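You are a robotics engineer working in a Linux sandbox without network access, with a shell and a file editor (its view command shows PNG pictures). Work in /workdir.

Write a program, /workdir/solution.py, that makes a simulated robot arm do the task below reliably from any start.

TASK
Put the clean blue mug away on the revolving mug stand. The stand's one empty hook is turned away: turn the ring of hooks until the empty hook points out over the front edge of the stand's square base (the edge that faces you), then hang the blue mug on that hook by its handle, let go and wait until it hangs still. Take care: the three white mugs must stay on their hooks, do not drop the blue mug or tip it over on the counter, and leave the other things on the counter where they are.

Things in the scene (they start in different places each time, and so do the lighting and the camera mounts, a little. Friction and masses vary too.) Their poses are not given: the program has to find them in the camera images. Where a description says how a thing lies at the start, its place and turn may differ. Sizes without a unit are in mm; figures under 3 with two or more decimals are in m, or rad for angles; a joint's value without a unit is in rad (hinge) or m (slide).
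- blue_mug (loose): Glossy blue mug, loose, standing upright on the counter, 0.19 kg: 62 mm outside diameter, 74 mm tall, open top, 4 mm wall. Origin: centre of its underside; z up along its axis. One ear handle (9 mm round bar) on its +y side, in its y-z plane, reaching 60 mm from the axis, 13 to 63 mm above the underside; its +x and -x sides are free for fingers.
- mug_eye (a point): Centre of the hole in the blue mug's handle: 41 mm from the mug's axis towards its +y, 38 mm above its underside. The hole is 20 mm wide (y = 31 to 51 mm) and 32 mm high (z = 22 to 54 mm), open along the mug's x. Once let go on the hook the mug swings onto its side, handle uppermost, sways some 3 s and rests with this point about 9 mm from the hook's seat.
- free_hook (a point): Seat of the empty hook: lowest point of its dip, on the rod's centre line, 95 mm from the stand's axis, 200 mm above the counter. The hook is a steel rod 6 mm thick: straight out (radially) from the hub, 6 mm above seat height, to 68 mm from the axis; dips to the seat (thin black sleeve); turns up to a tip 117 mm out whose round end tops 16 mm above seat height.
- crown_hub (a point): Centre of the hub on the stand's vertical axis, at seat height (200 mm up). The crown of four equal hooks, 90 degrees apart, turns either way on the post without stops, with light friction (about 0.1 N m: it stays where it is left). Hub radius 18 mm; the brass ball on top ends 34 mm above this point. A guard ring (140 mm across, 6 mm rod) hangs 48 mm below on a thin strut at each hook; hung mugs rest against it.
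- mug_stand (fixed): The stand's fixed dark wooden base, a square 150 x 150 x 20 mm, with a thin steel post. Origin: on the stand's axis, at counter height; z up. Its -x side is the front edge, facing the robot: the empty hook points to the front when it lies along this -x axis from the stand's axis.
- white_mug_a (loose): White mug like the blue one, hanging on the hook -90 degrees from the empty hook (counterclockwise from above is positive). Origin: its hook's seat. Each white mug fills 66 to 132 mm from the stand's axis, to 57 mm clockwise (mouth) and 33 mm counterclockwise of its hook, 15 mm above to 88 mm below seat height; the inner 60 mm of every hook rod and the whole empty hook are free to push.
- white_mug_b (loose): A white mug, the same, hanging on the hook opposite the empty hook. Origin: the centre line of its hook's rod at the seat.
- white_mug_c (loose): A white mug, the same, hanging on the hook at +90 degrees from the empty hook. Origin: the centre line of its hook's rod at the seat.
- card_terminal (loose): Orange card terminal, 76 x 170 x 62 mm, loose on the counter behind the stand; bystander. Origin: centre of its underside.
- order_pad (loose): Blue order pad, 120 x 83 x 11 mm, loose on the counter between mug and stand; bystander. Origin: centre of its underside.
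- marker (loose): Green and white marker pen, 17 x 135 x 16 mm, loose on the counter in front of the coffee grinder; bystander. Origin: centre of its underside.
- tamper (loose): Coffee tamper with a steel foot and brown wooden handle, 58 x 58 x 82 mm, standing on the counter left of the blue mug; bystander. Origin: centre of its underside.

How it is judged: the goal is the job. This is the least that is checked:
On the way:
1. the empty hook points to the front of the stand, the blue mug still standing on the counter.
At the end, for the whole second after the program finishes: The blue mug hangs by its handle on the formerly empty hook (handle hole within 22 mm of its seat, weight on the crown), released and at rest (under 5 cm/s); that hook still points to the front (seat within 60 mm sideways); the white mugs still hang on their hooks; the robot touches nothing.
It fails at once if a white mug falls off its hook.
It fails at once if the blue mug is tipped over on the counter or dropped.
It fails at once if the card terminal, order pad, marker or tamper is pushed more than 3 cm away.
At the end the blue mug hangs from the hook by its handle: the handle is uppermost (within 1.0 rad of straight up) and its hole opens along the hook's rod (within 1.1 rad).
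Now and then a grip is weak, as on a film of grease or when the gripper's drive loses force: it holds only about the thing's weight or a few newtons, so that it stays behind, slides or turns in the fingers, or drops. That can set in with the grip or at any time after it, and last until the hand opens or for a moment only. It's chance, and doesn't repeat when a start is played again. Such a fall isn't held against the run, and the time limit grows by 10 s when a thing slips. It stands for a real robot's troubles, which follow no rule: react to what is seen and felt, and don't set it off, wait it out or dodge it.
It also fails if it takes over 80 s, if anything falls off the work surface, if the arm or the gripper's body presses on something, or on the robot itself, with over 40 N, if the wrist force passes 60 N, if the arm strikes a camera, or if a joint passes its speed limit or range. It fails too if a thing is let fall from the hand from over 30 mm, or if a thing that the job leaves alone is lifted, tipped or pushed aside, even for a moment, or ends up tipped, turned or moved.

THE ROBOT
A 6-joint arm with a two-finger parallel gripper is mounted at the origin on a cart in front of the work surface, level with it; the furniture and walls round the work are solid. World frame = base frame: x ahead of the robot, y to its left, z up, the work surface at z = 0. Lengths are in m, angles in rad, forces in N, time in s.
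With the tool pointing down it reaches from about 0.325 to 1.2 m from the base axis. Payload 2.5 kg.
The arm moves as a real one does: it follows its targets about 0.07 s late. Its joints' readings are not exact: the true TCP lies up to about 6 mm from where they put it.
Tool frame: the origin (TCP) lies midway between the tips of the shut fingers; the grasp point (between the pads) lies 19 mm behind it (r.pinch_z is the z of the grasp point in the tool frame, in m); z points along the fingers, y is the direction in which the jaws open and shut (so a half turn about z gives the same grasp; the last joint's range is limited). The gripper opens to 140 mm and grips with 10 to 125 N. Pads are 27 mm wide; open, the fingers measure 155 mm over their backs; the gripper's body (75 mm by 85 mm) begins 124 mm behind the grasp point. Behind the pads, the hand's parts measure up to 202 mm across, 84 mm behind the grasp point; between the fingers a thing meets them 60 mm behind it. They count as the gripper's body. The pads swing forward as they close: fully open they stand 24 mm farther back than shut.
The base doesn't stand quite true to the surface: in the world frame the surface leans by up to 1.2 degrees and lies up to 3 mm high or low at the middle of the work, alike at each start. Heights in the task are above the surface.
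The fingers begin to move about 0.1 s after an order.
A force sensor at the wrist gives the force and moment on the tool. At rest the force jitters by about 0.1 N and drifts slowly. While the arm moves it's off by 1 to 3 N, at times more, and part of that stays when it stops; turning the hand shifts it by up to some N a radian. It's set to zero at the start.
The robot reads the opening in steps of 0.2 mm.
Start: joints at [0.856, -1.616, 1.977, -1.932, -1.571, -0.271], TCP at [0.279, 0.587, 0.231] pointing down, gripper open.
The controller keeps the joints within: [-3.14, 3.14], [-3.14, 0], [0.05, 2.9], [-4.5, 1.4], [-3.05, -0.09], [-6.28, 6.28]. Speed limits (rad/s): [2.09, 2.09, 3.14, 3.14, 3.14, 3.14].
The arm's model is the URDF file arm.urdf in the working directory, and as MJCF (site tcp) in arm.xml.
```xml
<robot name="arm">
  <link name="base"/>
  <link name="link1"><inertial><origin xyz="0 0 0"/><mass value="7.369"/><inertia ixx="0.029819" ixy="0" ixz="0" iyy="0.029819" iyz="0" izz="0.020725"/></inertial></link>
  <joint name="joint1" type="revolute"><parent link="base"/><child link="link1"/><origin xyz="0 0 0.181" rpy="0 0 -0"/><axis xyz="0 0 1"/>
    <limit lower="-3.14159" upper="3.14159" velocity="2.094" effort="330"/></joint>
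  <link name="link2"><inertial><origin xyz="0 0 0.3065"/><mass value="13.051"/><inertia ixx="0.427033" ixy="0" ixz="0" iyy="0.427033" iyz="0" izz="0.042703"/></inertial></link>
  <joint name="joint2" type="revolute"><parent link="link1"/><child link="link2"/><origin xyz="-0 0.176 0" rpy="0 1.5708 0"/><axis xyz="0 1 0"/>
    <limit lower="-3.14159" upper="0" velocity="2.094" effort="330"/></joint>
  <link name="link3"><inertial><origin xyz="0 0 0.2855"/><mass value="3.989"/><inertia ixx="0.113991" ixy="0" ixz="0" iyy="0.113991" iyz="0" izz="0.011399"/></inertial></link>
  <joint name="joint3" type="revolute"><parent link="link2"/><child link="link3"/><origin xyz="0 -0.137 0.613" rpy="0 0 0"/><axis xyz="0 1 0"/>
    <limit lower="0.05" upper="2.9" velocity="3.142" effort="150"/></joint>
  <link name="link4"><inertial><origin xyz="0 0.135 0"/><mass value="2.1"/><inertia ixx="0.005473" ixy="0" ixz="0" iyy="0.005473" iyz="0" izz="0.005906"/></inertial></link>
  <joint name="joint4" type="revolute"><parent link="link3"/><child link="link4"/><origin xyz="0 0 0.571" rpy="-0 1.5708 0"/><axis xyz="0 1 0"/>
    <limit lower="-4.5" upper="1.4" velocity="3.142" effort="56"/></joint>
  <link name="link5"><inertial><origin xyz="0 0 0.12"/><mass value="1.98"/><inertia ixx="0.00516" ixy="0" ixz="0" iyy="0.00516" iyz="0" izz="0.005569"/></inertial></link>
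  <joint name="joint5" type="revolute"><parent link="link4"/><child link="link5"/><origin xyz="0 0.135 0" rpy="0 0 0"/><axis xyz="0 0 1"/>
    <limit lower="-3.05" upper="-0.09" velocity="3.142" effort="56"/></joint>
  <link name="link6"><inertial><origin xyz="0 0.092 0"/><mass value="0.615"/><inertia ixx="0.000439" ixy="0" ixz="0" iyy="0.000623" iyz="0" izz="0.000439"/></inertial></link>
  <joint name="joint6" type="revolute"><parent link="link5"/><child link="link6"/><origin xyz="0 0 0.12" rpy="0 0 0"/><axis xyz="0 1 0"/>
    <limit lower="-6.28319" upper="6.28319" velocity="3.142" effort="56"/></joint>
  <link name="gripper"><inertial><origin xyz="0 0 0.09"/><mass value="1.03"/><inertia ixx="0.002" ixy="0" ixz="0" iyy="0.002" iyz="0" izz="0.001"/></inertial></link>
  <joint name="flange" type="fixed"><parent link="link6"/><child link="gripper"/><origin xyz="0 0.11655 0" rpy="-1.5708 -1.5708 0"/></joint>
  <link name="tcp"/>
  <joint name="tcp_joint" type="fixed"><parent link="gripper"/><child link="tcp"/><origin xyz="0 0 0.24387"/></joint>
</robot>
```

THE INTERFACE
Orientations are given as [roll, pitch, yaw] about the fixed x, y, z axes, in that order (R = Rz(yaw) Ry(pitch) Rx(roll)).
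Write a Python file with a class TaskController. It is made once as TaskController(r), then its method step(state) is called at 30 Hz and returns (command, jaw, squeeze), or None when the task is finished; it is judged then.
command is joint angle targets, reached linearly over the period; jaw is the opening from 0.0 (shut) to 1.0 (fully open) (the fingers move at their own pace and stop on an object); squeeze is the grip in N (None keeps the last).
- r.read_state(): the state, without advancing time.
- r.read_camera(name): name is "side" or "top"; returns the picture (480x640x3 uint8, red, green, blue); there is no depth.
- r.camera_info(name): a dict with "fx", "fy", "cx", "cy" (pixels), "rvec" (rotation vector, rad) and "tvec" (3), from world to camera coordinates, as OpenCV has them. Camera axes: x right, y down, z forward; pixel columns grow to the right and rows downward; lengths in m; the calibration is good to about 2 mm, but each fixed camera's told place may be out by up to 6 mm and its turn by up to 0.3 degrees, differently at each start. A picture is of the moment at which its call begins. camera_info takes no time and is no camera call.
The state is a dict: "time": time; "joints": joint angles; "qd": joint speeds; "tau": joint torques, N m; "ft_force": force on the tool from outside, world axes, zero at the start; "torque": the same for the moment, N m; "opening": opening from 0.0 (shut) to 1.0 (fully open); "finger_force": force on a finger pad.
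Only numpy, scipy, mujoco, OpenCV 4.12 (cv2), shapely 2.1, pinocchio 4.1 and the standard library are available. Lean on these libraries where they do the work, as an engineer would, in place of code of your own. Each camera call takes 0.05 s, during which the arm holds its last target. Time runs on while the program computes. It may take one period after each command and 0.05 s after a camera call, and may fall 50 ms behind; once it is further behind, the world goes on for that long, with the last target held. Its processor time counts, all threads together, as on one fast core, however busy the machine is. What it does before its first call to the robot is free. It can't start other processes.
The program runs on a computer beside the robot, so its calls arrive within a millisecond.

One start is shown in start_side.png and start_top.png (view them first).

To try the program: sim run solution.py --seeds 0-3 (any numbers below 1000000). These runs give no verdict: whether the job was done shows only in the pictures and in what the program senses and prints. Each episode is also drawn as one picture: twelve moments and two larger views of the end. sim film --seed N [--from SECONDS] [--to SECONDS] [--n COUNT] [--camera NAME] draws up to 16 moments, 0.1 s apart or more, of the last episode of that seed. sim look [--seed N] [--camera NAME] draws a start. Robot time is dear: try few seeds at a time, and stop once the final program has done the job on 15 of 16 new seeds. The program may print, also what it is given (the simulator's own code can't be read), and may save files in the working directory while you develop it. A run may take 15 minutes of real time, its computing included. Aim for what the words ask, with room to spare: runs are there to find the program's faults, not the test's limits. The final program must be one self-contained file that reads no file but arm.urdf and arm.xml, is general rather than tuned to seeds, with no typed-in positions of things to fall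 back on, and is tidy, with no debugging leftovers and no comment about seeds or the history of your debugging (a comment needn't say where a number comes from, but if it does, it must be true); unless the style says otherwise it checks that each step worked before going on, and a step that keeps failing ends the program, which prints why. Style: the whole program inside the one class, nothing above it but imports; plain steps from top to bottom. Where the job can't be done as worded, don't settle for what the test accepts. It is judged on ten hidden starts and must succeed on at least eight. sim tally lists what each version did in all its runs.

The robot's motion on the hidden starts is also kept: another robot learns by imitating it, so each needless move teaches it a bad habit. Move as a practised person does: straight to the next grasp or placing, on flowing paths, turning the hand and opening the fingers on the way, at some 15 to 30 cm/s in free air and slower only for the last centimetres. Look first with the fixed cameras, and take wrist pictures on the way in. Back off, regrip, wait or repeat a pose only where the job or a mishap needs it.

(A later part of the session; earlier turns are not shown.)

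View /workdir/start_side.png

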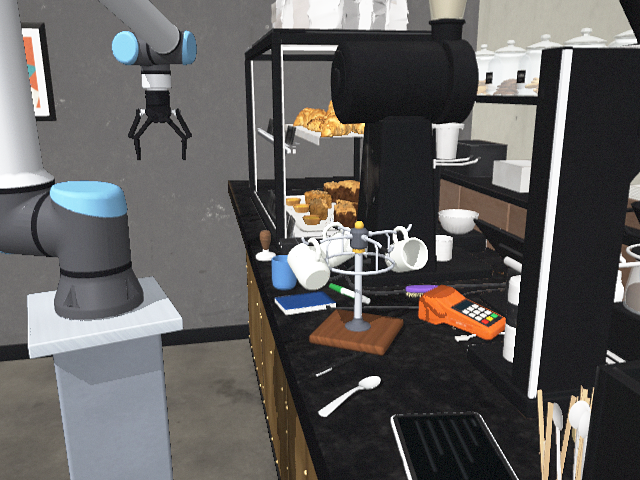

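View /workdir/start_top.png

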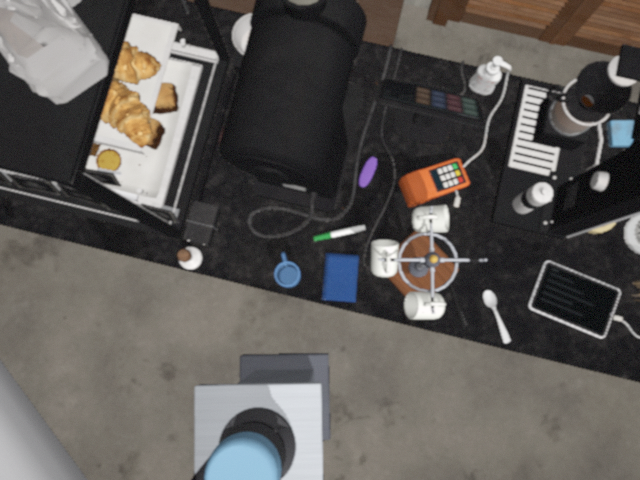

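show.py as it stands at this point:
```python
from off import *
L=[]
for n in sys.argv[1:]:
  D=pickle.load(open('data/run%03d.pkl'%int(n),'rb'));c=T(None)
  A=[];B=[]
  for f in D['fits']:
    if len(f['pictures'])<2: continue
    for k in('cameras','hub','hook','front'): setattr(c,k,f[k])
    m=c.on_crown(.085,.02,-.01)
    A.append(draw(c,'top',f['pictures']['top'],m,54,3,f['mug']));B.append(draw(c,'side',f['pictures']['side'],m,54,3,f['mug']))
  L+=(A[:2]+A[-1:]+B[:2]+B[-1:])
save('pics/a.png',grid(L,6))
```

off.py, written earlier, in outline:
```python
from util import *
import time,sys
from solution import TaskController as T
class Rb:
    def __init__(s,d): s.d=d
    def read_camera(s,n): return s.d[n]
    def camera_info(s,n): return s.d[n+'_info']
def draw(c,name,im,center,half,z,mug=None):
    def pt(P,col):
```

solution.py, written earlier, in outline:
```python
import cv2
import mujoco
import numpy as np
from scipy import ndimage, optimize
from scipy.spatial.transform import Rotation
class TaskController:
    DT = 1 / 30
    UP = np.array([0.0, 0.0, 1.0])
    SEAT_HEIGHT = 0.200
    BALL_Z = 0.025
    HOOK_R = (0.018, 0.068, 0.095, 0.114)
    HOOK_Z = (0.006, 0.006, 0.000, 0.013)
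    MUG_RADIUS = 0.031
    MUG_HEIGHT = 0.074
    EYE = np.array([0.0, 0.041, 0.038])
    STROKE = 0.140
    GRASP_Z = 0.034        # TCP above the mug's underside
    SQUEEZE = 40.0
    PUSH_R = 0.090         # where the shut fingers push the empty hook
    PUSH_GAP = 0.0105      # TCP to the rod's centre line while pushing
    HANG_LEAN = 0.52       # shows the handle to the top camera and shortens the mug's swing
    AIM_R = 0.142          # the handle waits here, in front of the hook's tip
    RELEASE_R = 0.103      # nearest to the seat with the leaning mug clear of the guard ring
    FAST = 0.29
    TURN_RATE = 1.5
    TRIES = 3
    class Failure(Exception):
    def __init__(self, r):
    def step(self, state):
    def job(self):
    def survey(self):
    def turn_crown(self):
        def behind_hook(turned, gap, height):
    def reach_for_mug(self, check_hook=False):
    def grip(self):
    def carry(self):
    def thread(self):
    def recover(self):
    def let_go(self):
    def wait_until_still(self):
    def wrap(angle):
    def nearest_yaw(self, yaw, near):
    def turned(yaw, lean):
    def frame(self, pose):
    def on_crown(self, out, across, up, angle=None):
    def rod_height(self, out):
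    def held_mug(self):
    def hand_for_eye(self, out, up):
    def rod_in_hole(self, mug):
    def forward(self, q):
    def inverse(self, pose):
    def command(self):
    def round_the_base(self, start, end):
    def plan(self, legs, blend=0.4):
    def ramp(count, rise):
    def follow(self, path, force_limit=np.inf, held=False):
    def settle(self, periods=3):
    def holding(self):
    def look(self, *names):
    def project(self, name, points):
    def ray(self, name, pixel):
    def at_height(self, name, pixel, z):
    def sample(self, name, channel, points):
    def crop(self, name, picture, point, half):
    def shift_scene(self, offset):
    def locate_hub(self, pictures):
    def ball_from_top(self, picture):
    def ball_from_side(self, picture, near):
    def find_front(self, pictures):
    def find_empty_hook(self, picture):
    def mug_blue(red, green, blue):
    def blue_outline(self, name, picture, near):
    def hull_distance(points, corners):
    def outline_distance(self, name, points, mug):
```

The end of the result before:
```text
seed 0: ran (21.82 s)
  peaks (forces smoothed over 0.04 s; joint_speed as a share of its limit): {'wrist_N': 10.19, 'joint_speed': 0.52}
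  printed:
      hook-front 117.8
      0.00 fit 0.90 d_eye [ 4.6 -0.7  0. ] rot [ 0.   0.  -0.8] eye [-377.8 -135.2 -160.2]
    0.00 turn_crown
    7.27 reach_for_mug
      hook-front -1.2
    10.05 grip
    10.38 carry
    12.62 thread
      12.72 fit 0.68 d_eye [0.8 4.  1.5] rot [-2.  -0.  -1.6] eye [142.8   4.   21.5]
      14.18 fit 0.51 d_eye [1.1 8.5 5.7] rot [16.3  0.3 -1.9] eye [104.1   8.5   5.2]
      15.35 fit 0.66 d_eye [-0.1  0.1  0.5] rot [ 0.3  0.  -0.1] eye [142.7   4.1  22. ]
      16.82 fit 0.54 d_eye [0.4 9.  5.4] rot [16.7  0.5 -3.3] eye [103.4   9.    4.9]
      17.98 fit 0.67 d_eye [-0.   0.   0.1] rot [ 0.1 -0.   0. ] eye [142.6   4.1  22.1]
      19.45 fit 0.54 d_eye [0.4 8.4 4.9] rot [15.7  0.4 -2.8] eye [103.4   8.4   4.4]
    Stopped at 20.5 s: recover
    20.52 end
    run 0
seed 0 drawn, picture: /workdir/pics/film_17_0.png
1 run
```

```bash
cd /workdir; python3 show.py 0; cat > tr.py <<'E'
import pickle,sys,numpy as np
from solution import TaskController as T
c=T(None);np.set_printoptions(suppress=True,linewidth=200)
D=pickle.load(open('data/run%03d.pkl'%int(sys.argv[1]),'rb'))
for st,p,q,j,ph in D['log'][::int(sys.argv[4]) if len(sys.argv)>4 else 1]:
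    if float(sys.argv[2])<=st['time']<=float(sys.argv[3]):
        x=c.forward(st['joints'])[0]
        print('%.2f %-6s'%(st['time'],ph[:6]),(x*1e3).round(0),'e',((p[:3]-x)*1e3).round(0),'F',st['ft_force'].round(1),'M',st['torque'].round(2),'o %.1f ff %.1f'%(st['opening']*140,st['finger_force']))
E
python3 tr.py 0 3.5 14.4 3
```

View /workdir/pics/film_17_0.png

View /workdir/pics/a.png

```text
3.50 turn_c [ 420. -316.  249.] e [  4. -27.   0.] F [ 0.7  0.7 -1.3] M [-0.02  0.02 -0.  ] o 0.0 ff 0.0
3.60 turn_c [ 425. -344.  250.] e [  4. -27.   0.] F [-1.2  0.4 -1.7] M [-0.02  0.02  0.  ] o 0.0 ff 0.0
3.70 turn_c [ 429. -373.  250.] e [  4. -27.   0.] F [-0.3 -0.7  0.6] M [-0.02  0.01 -0.  ] o 0.0 ff 0.0
3.80 turn_c [ 434. -402.  251.] e [  4. -27.   0.] F [ 0.5 -0.5  0.9] M [-0.02  0.01  0.  ] o 0.0 ff 0.0
3.90 turn_c [ 438. -430.  251.] e [  4. -27.   0.] F [ 0.1 -0.5 -1.6] M [-0.01  0.03  0.  ] o 0.0 ff 0.0
4.00 turn_c [ 443. -459.  252.] e [  4. -27.   0.] F [-1.5  1.  -0.3] M [-0.02  0.    0.01] o 0.0 ff 0.0
4.10 turn_c [ 447. -487.  252.] e [  3. -23.  -2.] F [ 0.5 -1.5  0.5] M [-0.13 -0.02  0.01] o 0.0 ff 0.0
4.20 turn_c [ 451. -510.  250.] e [  1. -12.  -8.] F [ 1.2 -3.   2.1] M [-0.32 -0.05  0.  ] o 0.0 ff 0.0
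4.30 turn_c [ 452. -522.  242.] e [ -0.  -2. -13.] F [ 0.5 -2.   1.4] M [-0.29 -0.04  0.01] o 0.0 ff 0.0
4.40 turn_c [ 452. -525.  228.] e [ -1.   1. -14.] F [-1.1  0.2  0.2] M [-0.08 -0.   -0.01] o 0.0 ff 0.0
4.50 turn_c [ 451. -524.  213.] e [ -1.   1. -13.] F [-0.1  0.1 -0.8] M [-0.02  0.    0.  ] o 0.0 ff 0.0
4.60 turn_c [ 449. -523.  200.] e [-3.  1. -9.] F [ 0.6  0.4 -0.8] M [-0.03 -0.05 -0.  ] o 0.0 ff 0.0
4.70 turn_c [ 446. -522.  190.] e [-5.  2. -4.] F [-0.2 -0.8 -0.6] M [-0.03 -0.04  0.  ] o 0.0 ff 0.0
4.80 turn_c [ 441. -520.  186.] e [-5.  2. -2.] F [-0.6 -0.3 -0.8] M [-0.02  0.01 -0.  ] o 0.0 ff 0.0
4.90 turn_c [ 436. -518.  185.] e [-4.  2. -0.] F [ 0.1 -0.3  0. ] M [-0.01  0.03  0.  ] o 0.0 ff 0.0
5.00 turn_c [ 431. -516.  184.] e [-5.  2.  0.] F [ 4.6 -2.3 -0.4] M [-0.62 -1.22  0.03] o -0.0 ff 1.7
5.10 turn_c [ 426. -515.  184.] e [-6.  3. -0.] F [ 0.5 -1.5 -1.9] M [-0.6  -0.53  0.  ] o -0.0 ff 1.0
5.20 turn_c [ 419. -512.  184.] e [-8.  4. -0.] F [ 1.8 -3.9 -1.5] M [-0.79 -0.45 -0.01] o -0.0 ff 1.0
5.30 turn_c [ 411. -508.  184.] e [-8.  5. -0.] F [ 2.3 -3.  -1.3] M [-0.7  -0.35 -0.01] o -0.0 ff 0.9
5.40 turn_c [ 403. -503.  184.] e [-7.  6. -0.] F [ 0.5 -0.8 -1.6] M [-0.53 -0.32 -0.03] o -0.0 ff 0.8
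5.50 turn_c [ 395. -497.  184.] e [-7.  7. -0.] F [ 1.  -2.3  0.9] M [-0.36 -0.46 -0.03] o -0.0 ff 0.8
5.60 turn_c [ 388. -490.  184.] e [-6.  7. -0.] F [ 2.7 -0.8  1.7] M [-0.23 -0.69 -0.03] o -0.0 ff 0.8
5.70 turn_c [ 381. -482.  184.] e [-5.  8. -0.] F [ 3.5 -2.2  1.7] M [-0.31 -0.78 -0.05] o -0.0 ff 0.9
5.80 turn_c [ 376. -474.  184.] e [-4.  9. -0.] F [ 4.4 -2.4  1.2] M [-0.39 -0.77 -0.04] o -0.0 ff 0.9
5.90 turn_c [ 372. -465.  184.] e [-4.  9. -0.] F [ 3.6 -4.4  1.8] M [-0.47 -0.71 -0.05] o -0.0 ff 0.8
6.00 turn_c [ 368. -456.  184.] e [-3.  9. -0.] F [ 4.7 -1.9  1.5] M [-0.51 -0.65 -0.06] o -0.0 ff 0.8
6.10 turn_c [ 366. -446.  184.] e [-1.  9. -0.] F [ 3.9 -2.6  1. ] M [-0.58 -0.59 -0.04] o -0.0 ff 0.8
6.20 turn_c [ 364. -436.  185.] e [-0. 10. -0.] F [ 2.9 -4.   1.2] M [-0.67 -0.56 -0.05] o -0.0 ff 0.8
6.30 turn_c [ 364. -426.  184.] e [ 1. 10. -0.] F [ 1.8 -5.6  0.8] M [-0.73 -0.48 -0.05] o -0.0 ff 0.8
6.40 turn_c [ 365. -416.  184.] e [ 2.  9. -0.] F [ 2.6 -4.5 -0.5] M [-0.79 -0.43 -0.06] o -0.0 ff 0.8
6.50 turn_c [ 367. -406.  184.] e [ 3.  9. -0.] F [ 0.9 -5.5 -0.3] M [-0.83 -0.33 -0.06] o -0.0 ff 0.8
6.60 turn_c [ 370. -397.  184.] e [ 3.  9. -0.] F [ 1.7 -5.9 -0.1] M [-0.83 -0.26 -0.06] o -0.0 ff 0.8
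6.70 turn_c [ 374. -388.  184.] e [ 4.  7. -0.] F [ 4.2 -5.4  1.3] M [-0.77 -0.2  -0.05] o -0.0 ff 0.7
6.80 turn_c [ 377. -381.  184.] e [ 3.  6. -0.] F [ 1.6 -5.7 -0.2] M [-0.73 -0.13 -0.07] o -0.0 ff 0.7
6.90 turn_c [ 381. -376.  184.] e [ 3.  4. -0.] F [ 1.3 -5.2  1.9] M [-0.71 -0.1  -0.07] o -0.0 ff 0.6
7.00 turn_c [ 384. -372.  184.] e [ 2.  3. -0.] F [ 1.7 -5.3  0.4] M [-0.71 -0.05 -0.07] o -0.0 ff 0.6
7.10 turn_c [ 386. -369.  184.] e [ 1.  1. -0.] F [ 1.8 -5.   0.8] M [-0.67 -0.04 -0.06] o -0.0 ff 0.6
7.20 turn_c [ 387. -368.  184.] e [ 0.  0. -0.] F [ 1.5 -5.2  0.2] M [-0.66 -0.04 -0.07] o -0.0 ff 0.6
7.30 reach_ [ 387. -367.  184.] e [-0.  0.  0.] F [ 1.6 -5.4  0. ] M [-0.69 -0.01 -0.05] o -0.0 ff 0.6
7.40 reach_ [ 387. -367.  185.] e [-0. -0.  2.] F [ 1.4 -4.3 -0.7] M [-0.34  0.04 -0.05] o -0.0 ff 0.3
7.50 reach_ [ 387. -368.  187.] e [-1. -1.  6.] F [ 1.8 -3.6 -0.7] M [-0.12 -0.09 -0.04] o -0.0 ff 0.0
7.60 reach_ [ 385. -369.  193.] e [-2. -2.  9.] F [ 1.8 -3.5 -1.3] M [-0.14 -0.07 -0.04] o -0.0 ff 0.0
7.70 reach_ [ 383. -371.  203.] e [-1. -1. 13.] F [ 1.3 -3.4 -1.6] M [-0.17 -0.03 -0.04] o -0.0 ff 0.0
7.80 reach_ [ 382. -372.  217.] e [ 0.  2. 16.] F [ 1.6 -3.6 -0.4] M [-0.23 -0.01 -0.03] o -0.0 ff 0.0
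7.90 reach_ [ 382. -369.  233.] e [ 2. 11. 11.] F [ 1.2 -4.5  1.8] M [-0.43  0.02 -0.03] o 0.0 ff 0.0
8.00 reach_ [ 385. -357.  245.] e [ 4. 22.  3.] F [-0.2 -6.8  1.4] M [-0.47  0.01 -0.03] o 22.3 ff 0.0
8.10 reach_ [ 389. -334.  248.] e [ 5. 27. -0.] F [ 1.1 -5.1  1.3] M [-0.25 -0.01 -0.04] o 47.4 ff 0.0
8.20 reach_ [ 394. -306.  248.] e [ 5. 26. -4.] F [-0.7 -3.2  1.2] M [-0.13 -0.04 -0.04] o 72.4 ff 0.0
8.30 reach_ [ 400. -278.  244.] e [  4.  24. -10.] F [ 2.  -5.2  1.6] M [-0.11 -0.03 -0.04] o 97.3 ff 0.0
8.40 reach_ [ 405. -253.  233.] e [  4.  23. -14.] F [ 0.7 -5.3  2.7] M [-0.15 -0.02 -0.04] o 104.1 ff 0.0
8.50 reach_ [ 409. -228.  219.] e [  4.  23. -15.] F [ 0.  -4.8  0.1] M [-0.18 -0.01 -0.04] o 104.1 ff 0.0
8.60 reach_ [ 414. -204.  203.] e [  4.  23. -15.] F [ 0.7 -6.2 -1.1] M [-0.19 -0.01 -0.04] o 104.1 ff 0.0
8.70 reach_ [ 418. -180.  187.] e [  4.  23. -15.] F [-0.5 -6.9  0.7] M [-0.19  0.   -0.04] o 104.1 ff 0.0
8.80 reach_ [ 423. -156.  172.] e [  4.  23. -15.] F [ 0.6 -4.5 -0.9] M [-0.18  0.02 -0.04] o 104.1 ff 0.0
8.90 reach_ [ 427. -132.  156.] e [  4.  23. -15.] F [-0.5 -6.6 -0.4] M [-0.2   0.03 -0.05] o 104.1 ff 0.0
9.00 reach_ [ 432. -108.  140.] e [  4.  22. -15.] F [-1.3 -6.6  1.6] M [-0.17  0.03 -0.05] o 104.1 ff 0.0
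9.10 reach_ [436. -85. 125.] e [  3.  17. -14.] F [-2.3 -4.7 -0. ] M [-0.02  0.02 -0.05] o 104.1 ff 0.0
9.25 reach_ [440. -67. 108.] e [  1.   5. -12.] F [-1.1 -5.4  2.4] M [-0.23  0.   -0.03] o 104.1 ff 0.0
9.35 reach_ [441. -61.  95.] e [ -1.   1. -13.] F [-0.7 -3.9 -0.1] M [-0.03  0.01 -0.04] o 104.1 ff 0.0
9.45 reach_ [440. -61.  81.] e [ -0.  -0. -13.] F [-1.6 -4.7  1. ] M [-0.18  0.07 -0.05] o 104.1 ff 0.0
9.55 reach_ [440. -61.  68.] e [ -0.  -0. -12.] F [-1.2 -4.9 -0.9] M [-0.17  0.06 -0.04] o 104.1 ff 0.0
9.65 reach_ [440. -61.  55.] e [ 0. -0. -9.] F [-0.6 -5.8 -0.1] M [-0.19  0.05 -0.05] o 104.1 ff 0.0
9.75 reach_ [440. -61.  46.] e [ 0. -0. -7.] F [-1.6 -5.3 -0.4] M [-0.18  0.05 -0.04] o 104.1 ff 0.0
9.85 reach_ [440. -61.  39.] e [ 0. -0. -4.] F [-1.6 -4.8 -0. ] M [-0.19  0.05 -0.05] o 104.1 ff 0.0
9.95 reach_ [440. -61.  35.] e [ 0. -0. -1.] F [-1.8 -4.8 -0.5] M [-0.19  0.06 -0.04] o 104.1 ff 0.0
10.05 grip   [440. -61.  34.] e [ 0. -0.  0.] F [-1.8 -4.9 -0.1] M [-0.19  0.06 -0.05] o 104.1 ff 0.0
10.15 grip   [440. -61.  34.] e [ 0. -0.  0.] F [-1.7 -4.8  0.1] M [-0.19  0.05 -0.04] o 104.1 ff 0.0
10.25 grip   [440. -61.  34.] e [ 0. -0.  0.] F [-1.8 -5.   0. ] M [-0.18  0.05 -0.04] o 81.6 ff 0.0
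10.35 grip   [440. -61.  34.] e [-0.  0. -0.] F [-3.2 -4.4  9.5] M [ 0.28  0.85 -0.04] o 59.3 ff 39.5
10.45 carry  [440. -61.  34.] e [-0.  0.  0.] F [-0.9 -5.3  3.2] M [-0.31 -0.18 -0.04] o 59.3 ff 40.8
10.55 carry  [440. -61.  35.] e [ 0. -0.  3.] F [-1.6 -4.9 -1.9] M [-0.17  0.08 -0.03] o 59.3 ff 40.4
10.65 carry  [440. -61.  38.] e [ 0. -0.  8.] F [-1.1 -5.5 -2.2] M [-0.19  0.05 -0.04] o 59.3 ff 40.4
10.75 carry  [439. -61.  47.] e [ 0. -1. 14.] F [-1.7 -5.9 -1.8] M [-0.15  0.05 -0.03] o 59.3 ff 40.4
10.85 carry  [439. -62.  62.] e [-2. -6. 16.] F [-1.8 -4.7 -3. ] M [ 0.06 -0.02 -0.03] o 59.3 ff 40.4
10.95 carry  [437. -69.  79.] e [ -5. -15.  16.] F [ 0.6 -3.7 -1.8] M [ 0.18 -0.08 -0.03] o 59.3 ff 40.4
11.05 carry  [431. -85.  95.] e [ -7. -21.  15.] F [ 1.1 -3.1 -1.4] M [-0.02  0.03 -0.04] o 59.3 ff 40.4
11.15 carry  [ 424. -107.  112.] e [ -8. -22.  15.] F [-3.  -4.5 -2.5] M [-0.24  0.14 -0.03] o 59.3 ff 40.4
11.25 carry  [ 415. -130.  128.] e [ -8. -22.  15.] F [-1.6 -3.8 -1.2] M [-0.32  0.2  -0.03] o 59.3 ff 40.4
11.35 carry  [ 407. -152.  144.] e [ -8. -21.  15.] F [-2.7 -5.3 -1.3] M [-0.34  0.24 -0.04] o 59.3 ff 40.4
11.45 carry  [ 399. -175.  160.] e [ -8. -21.  15.] F [-1.7 -5.9 -4.1] M [-0.41  0.29 -0.03] o 59.3 ff 40.4
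11.55 carry  [ 391. -198.  176.] e [ -8. -21.  15.] F [-2.5 -5.1 -2.5] M [-0.43  0.35 -0.04] o 59.3 ff 40.4
11.65 carry  [ 383. -221.  192.] e [ -8. -21.  15.] F [-1.  -5.1 -0.3] M [-0.47  0.38 -0.04] o 59.3 ff 40.4
11.75 carry  [ 375. -243.  208.] e [ -7. -21.  14.] F [-1.4 -6.6 -1.5] M [-0.51  0.43 -0.04] o 59.3 ff 40.4
11.85 carry  [ 367. -265.  223.] e [ -7. -18.   8.] F [-2.6 -6.1  0.3] M [-0.58  0.45 -0.05] o 59.3 ff 40.4
11.95 carry  [ 361. -284.  231.] e [ -5. -13.  -2.] F [ 0.3 -6.1 -0.6] M [-0.66  0.51 -0.06] o 59.3 ff 40.4
12.05 carry  [ 355. -298.  228.] e [ -4. -10.  -7.] F [-1.8 -4.3 -2.5] M [-0.71  0.66 -0.06] o 59.3 ff 40.4
12.15 carry  [ 351. -308.  221.] e [ -4. -10.  -8.] F [-0.5 -4.8 -2.7] M [-0.79  0.81 -0.05] o 59.3 ff 40.4
12.25 carry  [ 346. -319.  212.] e [ -4. -10.  -8.] F [-1.9 -3.  -2.5] M [-0.88  0.97 -0.05] o 59.3 ff 40.4
12.35 carry  [ 342. -329.  204.] e [-3. -8. -6.] F [-1.5 -4.  -3.6] M [-1.09  1.16 -0.07] o 59.3 ff 40.4
12.45 carry  [ 338. -337.  198.] e [-2. -4. -3.] F [-4.2 -5.3 -2.9] M [-1.3   1.36 -0.08] o 59.3 ff 40.4
12.55 carry  [ 337. -341.  195.] e [-0. -1. -0.] F [-2.6 -4.6 -3.2] M [-1.26  1.34 -0.07] o 59.3 ff 40.4
12.65 thread [ 336. -342.  194.] e [0. 0. 0.] F [-1.7 -4.3 -2.9] M [-1.12  1.24 -0.06] o 59.3 ff 40.4
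12.85 thread [ 336. -342.  194.] e [ 0. -0.  0.] F [-1.7 -4.  -2.8] M [-1.08  1.21 -0.05] o 59.3 ff 40.4
12.95 thread [ 337. -342.  194.] e [ 2. -2. -1.] F [-2.  -4.  -2.3] M [-1.02  1.26 -0.01] o 59.3 ff 40.4
13.05 thread [ 339. -343.  193.] e [ 4. -3. -1.] F [-1.9 -4.2 -2.4] M [-1.04  1.26 -0.  ] o 59.3 ff 40.4
13.15 thread [ 344. -346.  192.] e [ 4. -3. -2.] F [-1.1 -4.7 -3. ] M [-1.13  1.24 -0.06] o 59.3 ff 40.4
13.25 thread [ 349. -350.  190.] e [ 4. -3. -2.] F [-1.6 -4.3 -3.1] M [-1.18  1.25 -0.07] o 59.3 ff 40.4
13.35 thread [ 352. -353.  188.] e [ 3. -3. -2.] F [-1.2 -4.4 -2.7] M [-1.2   1.25 -0.06] o 59.3 ff 40.4
13.45 thread [ 355. -357.  186.] e [ 3. -3. -2.] F [-2.  -3.4 -2.1] M [-1.18  1.26 -0.04] o 59.3 ff 40.4
13.55 thread [ 358. -360.  184.] e [ 2. -3. -2.] F [-1.8 -3.7 -2.8] M [-1.2   1.23 -0.07] o 59.3 ff 40.4
13.65 thread [ 360. -363.  182.] e [ 2. -2. -3.] F [-2.  -4.6 -3.2] M [-1.2   1.24 -0.08] o 59.3 ff 40.4
13.75 thread [ 362. -365.  179.] e [ 2. -2. -3.] F [-1.6 -4.  -2.8] M [-1.18  1.24 -0.05] o 59.3 ff 40.4
13.85 thread [ 364. -367.  176.] e [ 2. -2. -3.] F [-2.1 -4.2 -2.6] M [-1.18  1.26 -0.05] o 59.3 ff 40.4
13.95 thread [ 365. -368.  173.] e [ 1. -1. -1.] F [-2.5 -4.5 -2.8] M [-1.22  1.25 -0.08] o 59.3 ff 40.4
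14.05 thread [ 366. -369.  171.] e [ 0. -0. -0.] F [-1.8 -4.  -3.1] M [-1.21  1.25 -0.06] o 59.3 ff 40.4
14.15 thread [ 366. -370.  171.] e [ 0. -0.  0.] F [-1.8 -3.9 -2.9] M [-1.18  1.27 -0.05] o 59.3 ff 40.4
14.35 thread [ 366. -370.  171.] e [-0.  0.  1.] F [-1.7 -4.1 -2.9] M [-1.19  1.26 -0.06] o 59.3 ff 40.4
```

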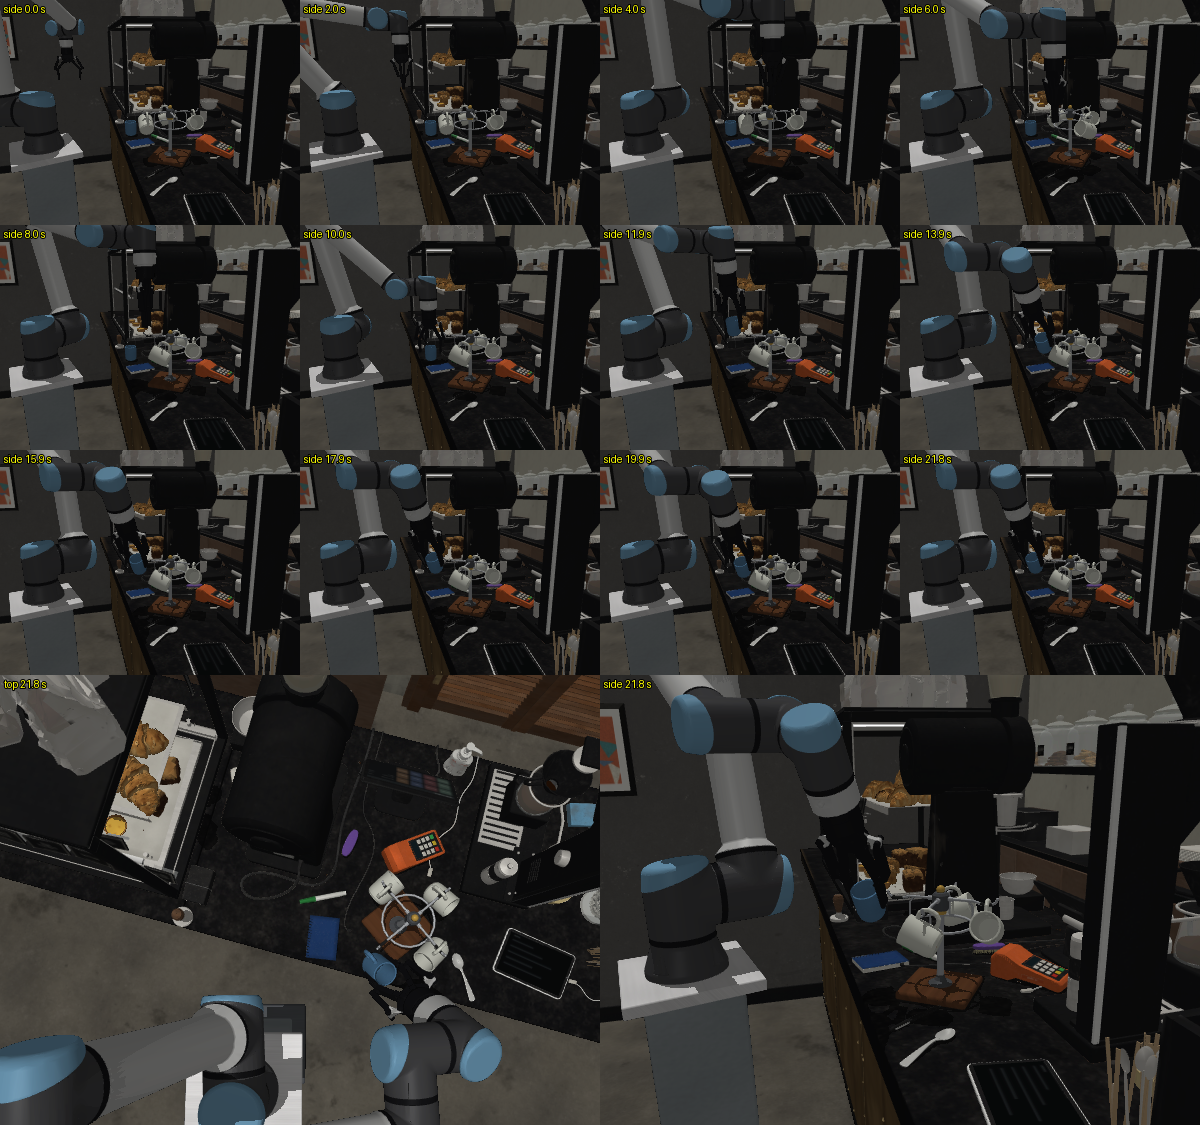

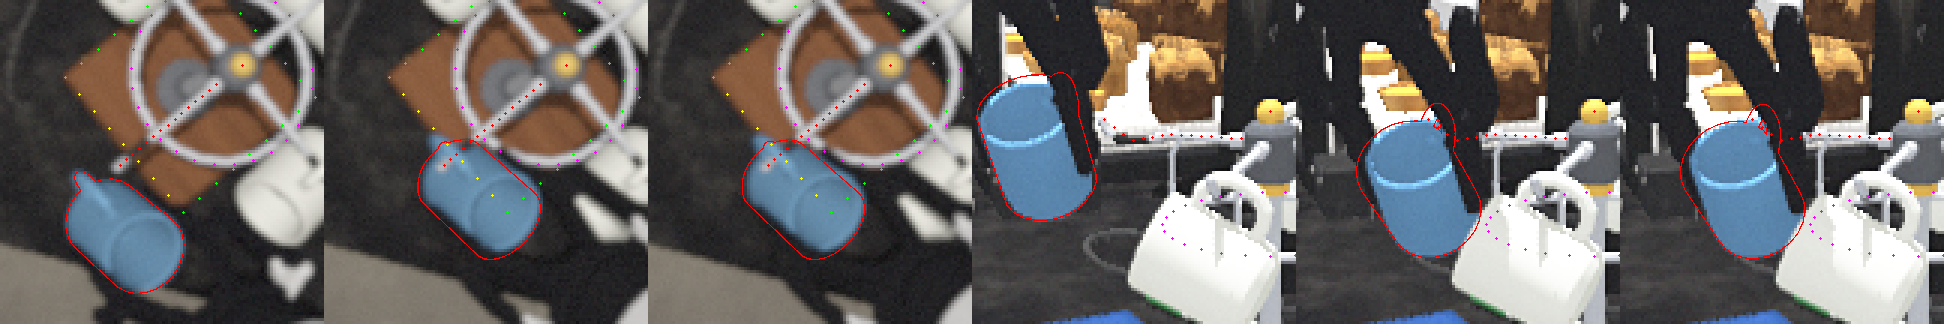

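```bash
cd /workdir; cat > show2.py <<'E'
from off import *
L=[]
for a in sys.argv[1:]:
  n,i=map(int,a.split(':'))
  D=pickle.load(open('data/run%03d.pkl'%int(n),'rb'));c=T(None)
  f=[f for f in D['fits'] if len(f['pictures'])==2][i]
  for k in('cameras','hub','hook','front','pose'): setattr(c,k,f[k])
  g=f['guess'];m=g[0]+g[1]@[0,0.005,.04]
  k=dict(f['k'])
  if 'fingers' in k and hasattr(c,'finger_boxes'): k['fingers']=c.finger_boxes()
  mug,ag=c.fit_mug(f['pictures'],g,**k);print(a,ag,(1e3*c.turned(c.hook,0).T@(mug[0]+mug[1]@c.EYE-c.hub)).round(1))
  for nm in('top','side'):
    z=7;h=35
    o=draw(c,nm,f['pictures'][nm],m,h,z,mug);uv=c.project(nm,m).round().astype(int)-h
    P=c.blue_outline(nm,f['pictures'][nm],m)
    for p in P: cv2.circle(o,tuple(((p-uv+.5)*z).astype(int)),2,(0,255,0),-1)
    for fi in k.get('fingers',()):
        cv2.polylines(o,[cv2.convexHull(((c.project(nm,fi)-uv+.5)*z).astype('i4'))],True,(255,255,0))
    L.append(o)
save('pics/a.png',grid(L,4))
E
python3 show2.py 0:0 0:1
```

View /workdir/pics/a.png

```text
0:0 0.6845238095238095 [142.8   4.   21.5]
0:1 0.5119047619047619 [104.1   8.5   5.2]
```

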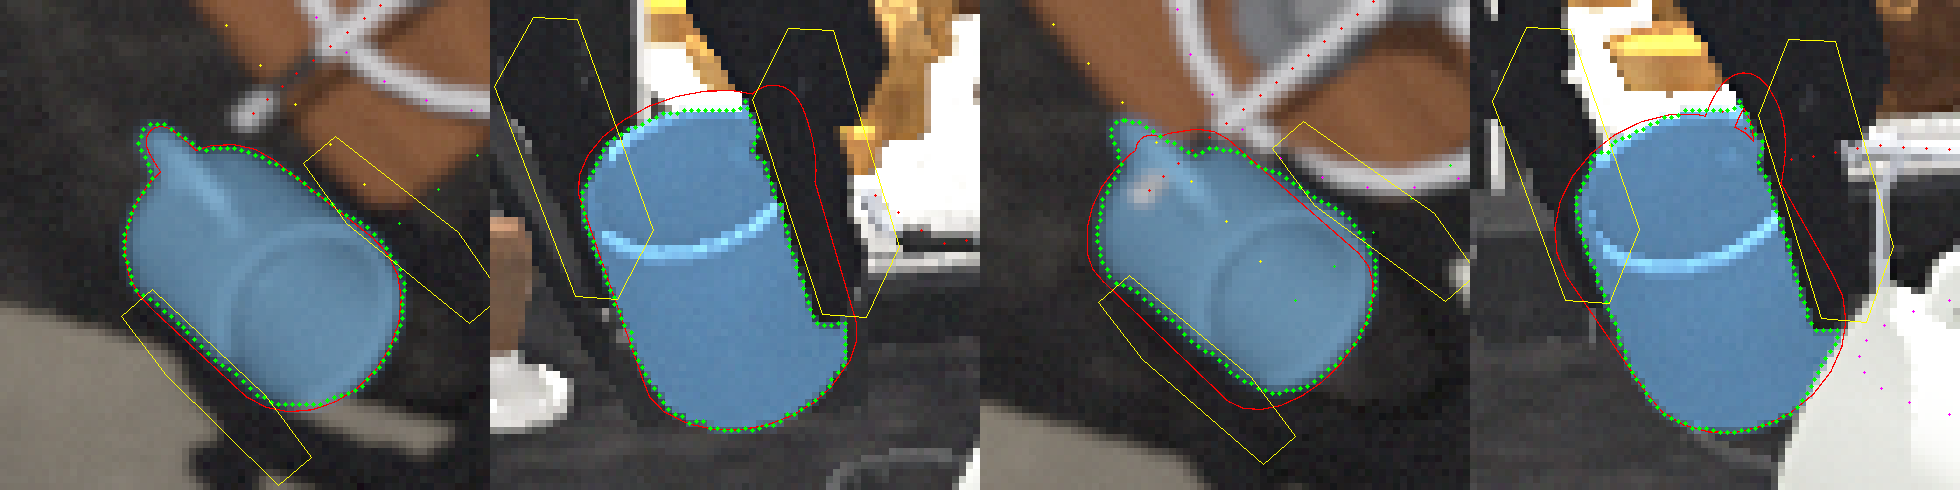

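```bash
cd /workdir; cat > shape.py <<'E'
from off import *
from scipy import optimize
L=[]
for n in (2,11,9,10,4,3,0,5):
    d=load(n);c=T(Rb(d));c.survey()
    m=c.mug[0]+[0,0,.037];P=c.blue_outline('side',d['side'],m)
    Rc=c.cameras['side']['R']
    f=lambda x:c.outline_distance('side',P,(c.mug[0]+.03*(x[0]*Rc[0]+x[1]*Rc[1]),c.mug[1]))
    r=optimize.least_squares(f,[0,0],loss='soft_l1');x=r.x;print(n,x*30,np.median(r.fun))
    z=10;h=24
    o=draw(c,'side',d['side'],m,h,z,(c.mug[0]+.03*(x[0]*Rc[0]+x[1]*Rc[1]),c.mug[1]));uv=c.project('side',m).round().astype(int)-h
    for p in P: cv2.circle(o,tuple(((p-uv+.5)*z).astype(int)),2,(0,255,0),-1)
    L.append(o)
save('pics/a.png',grid(L,4))
E
python3 shape.py
```

View /workdir/pics/a.png

```text
2 [-0.73149944 -5.4206656 ] -0.1364010684779231
11 [-0.60697129 -6.75141402] -0.24103808613273525
9 [-5.9077178  -3.42548925] -0.4003395285307767
10 [-5.20635129 -6.91783386] -0.9932764292225045
4 [-3.66109074 -2.92170155] -0.3473162276923176
3 [ 3.63314036 -0.85703672] -0.23744514776620917
0 [-2.56601178 -2.14217914] -0.18363058583784664
5 [-4.34679866 -5.08722498] -0.2841400279734785
```

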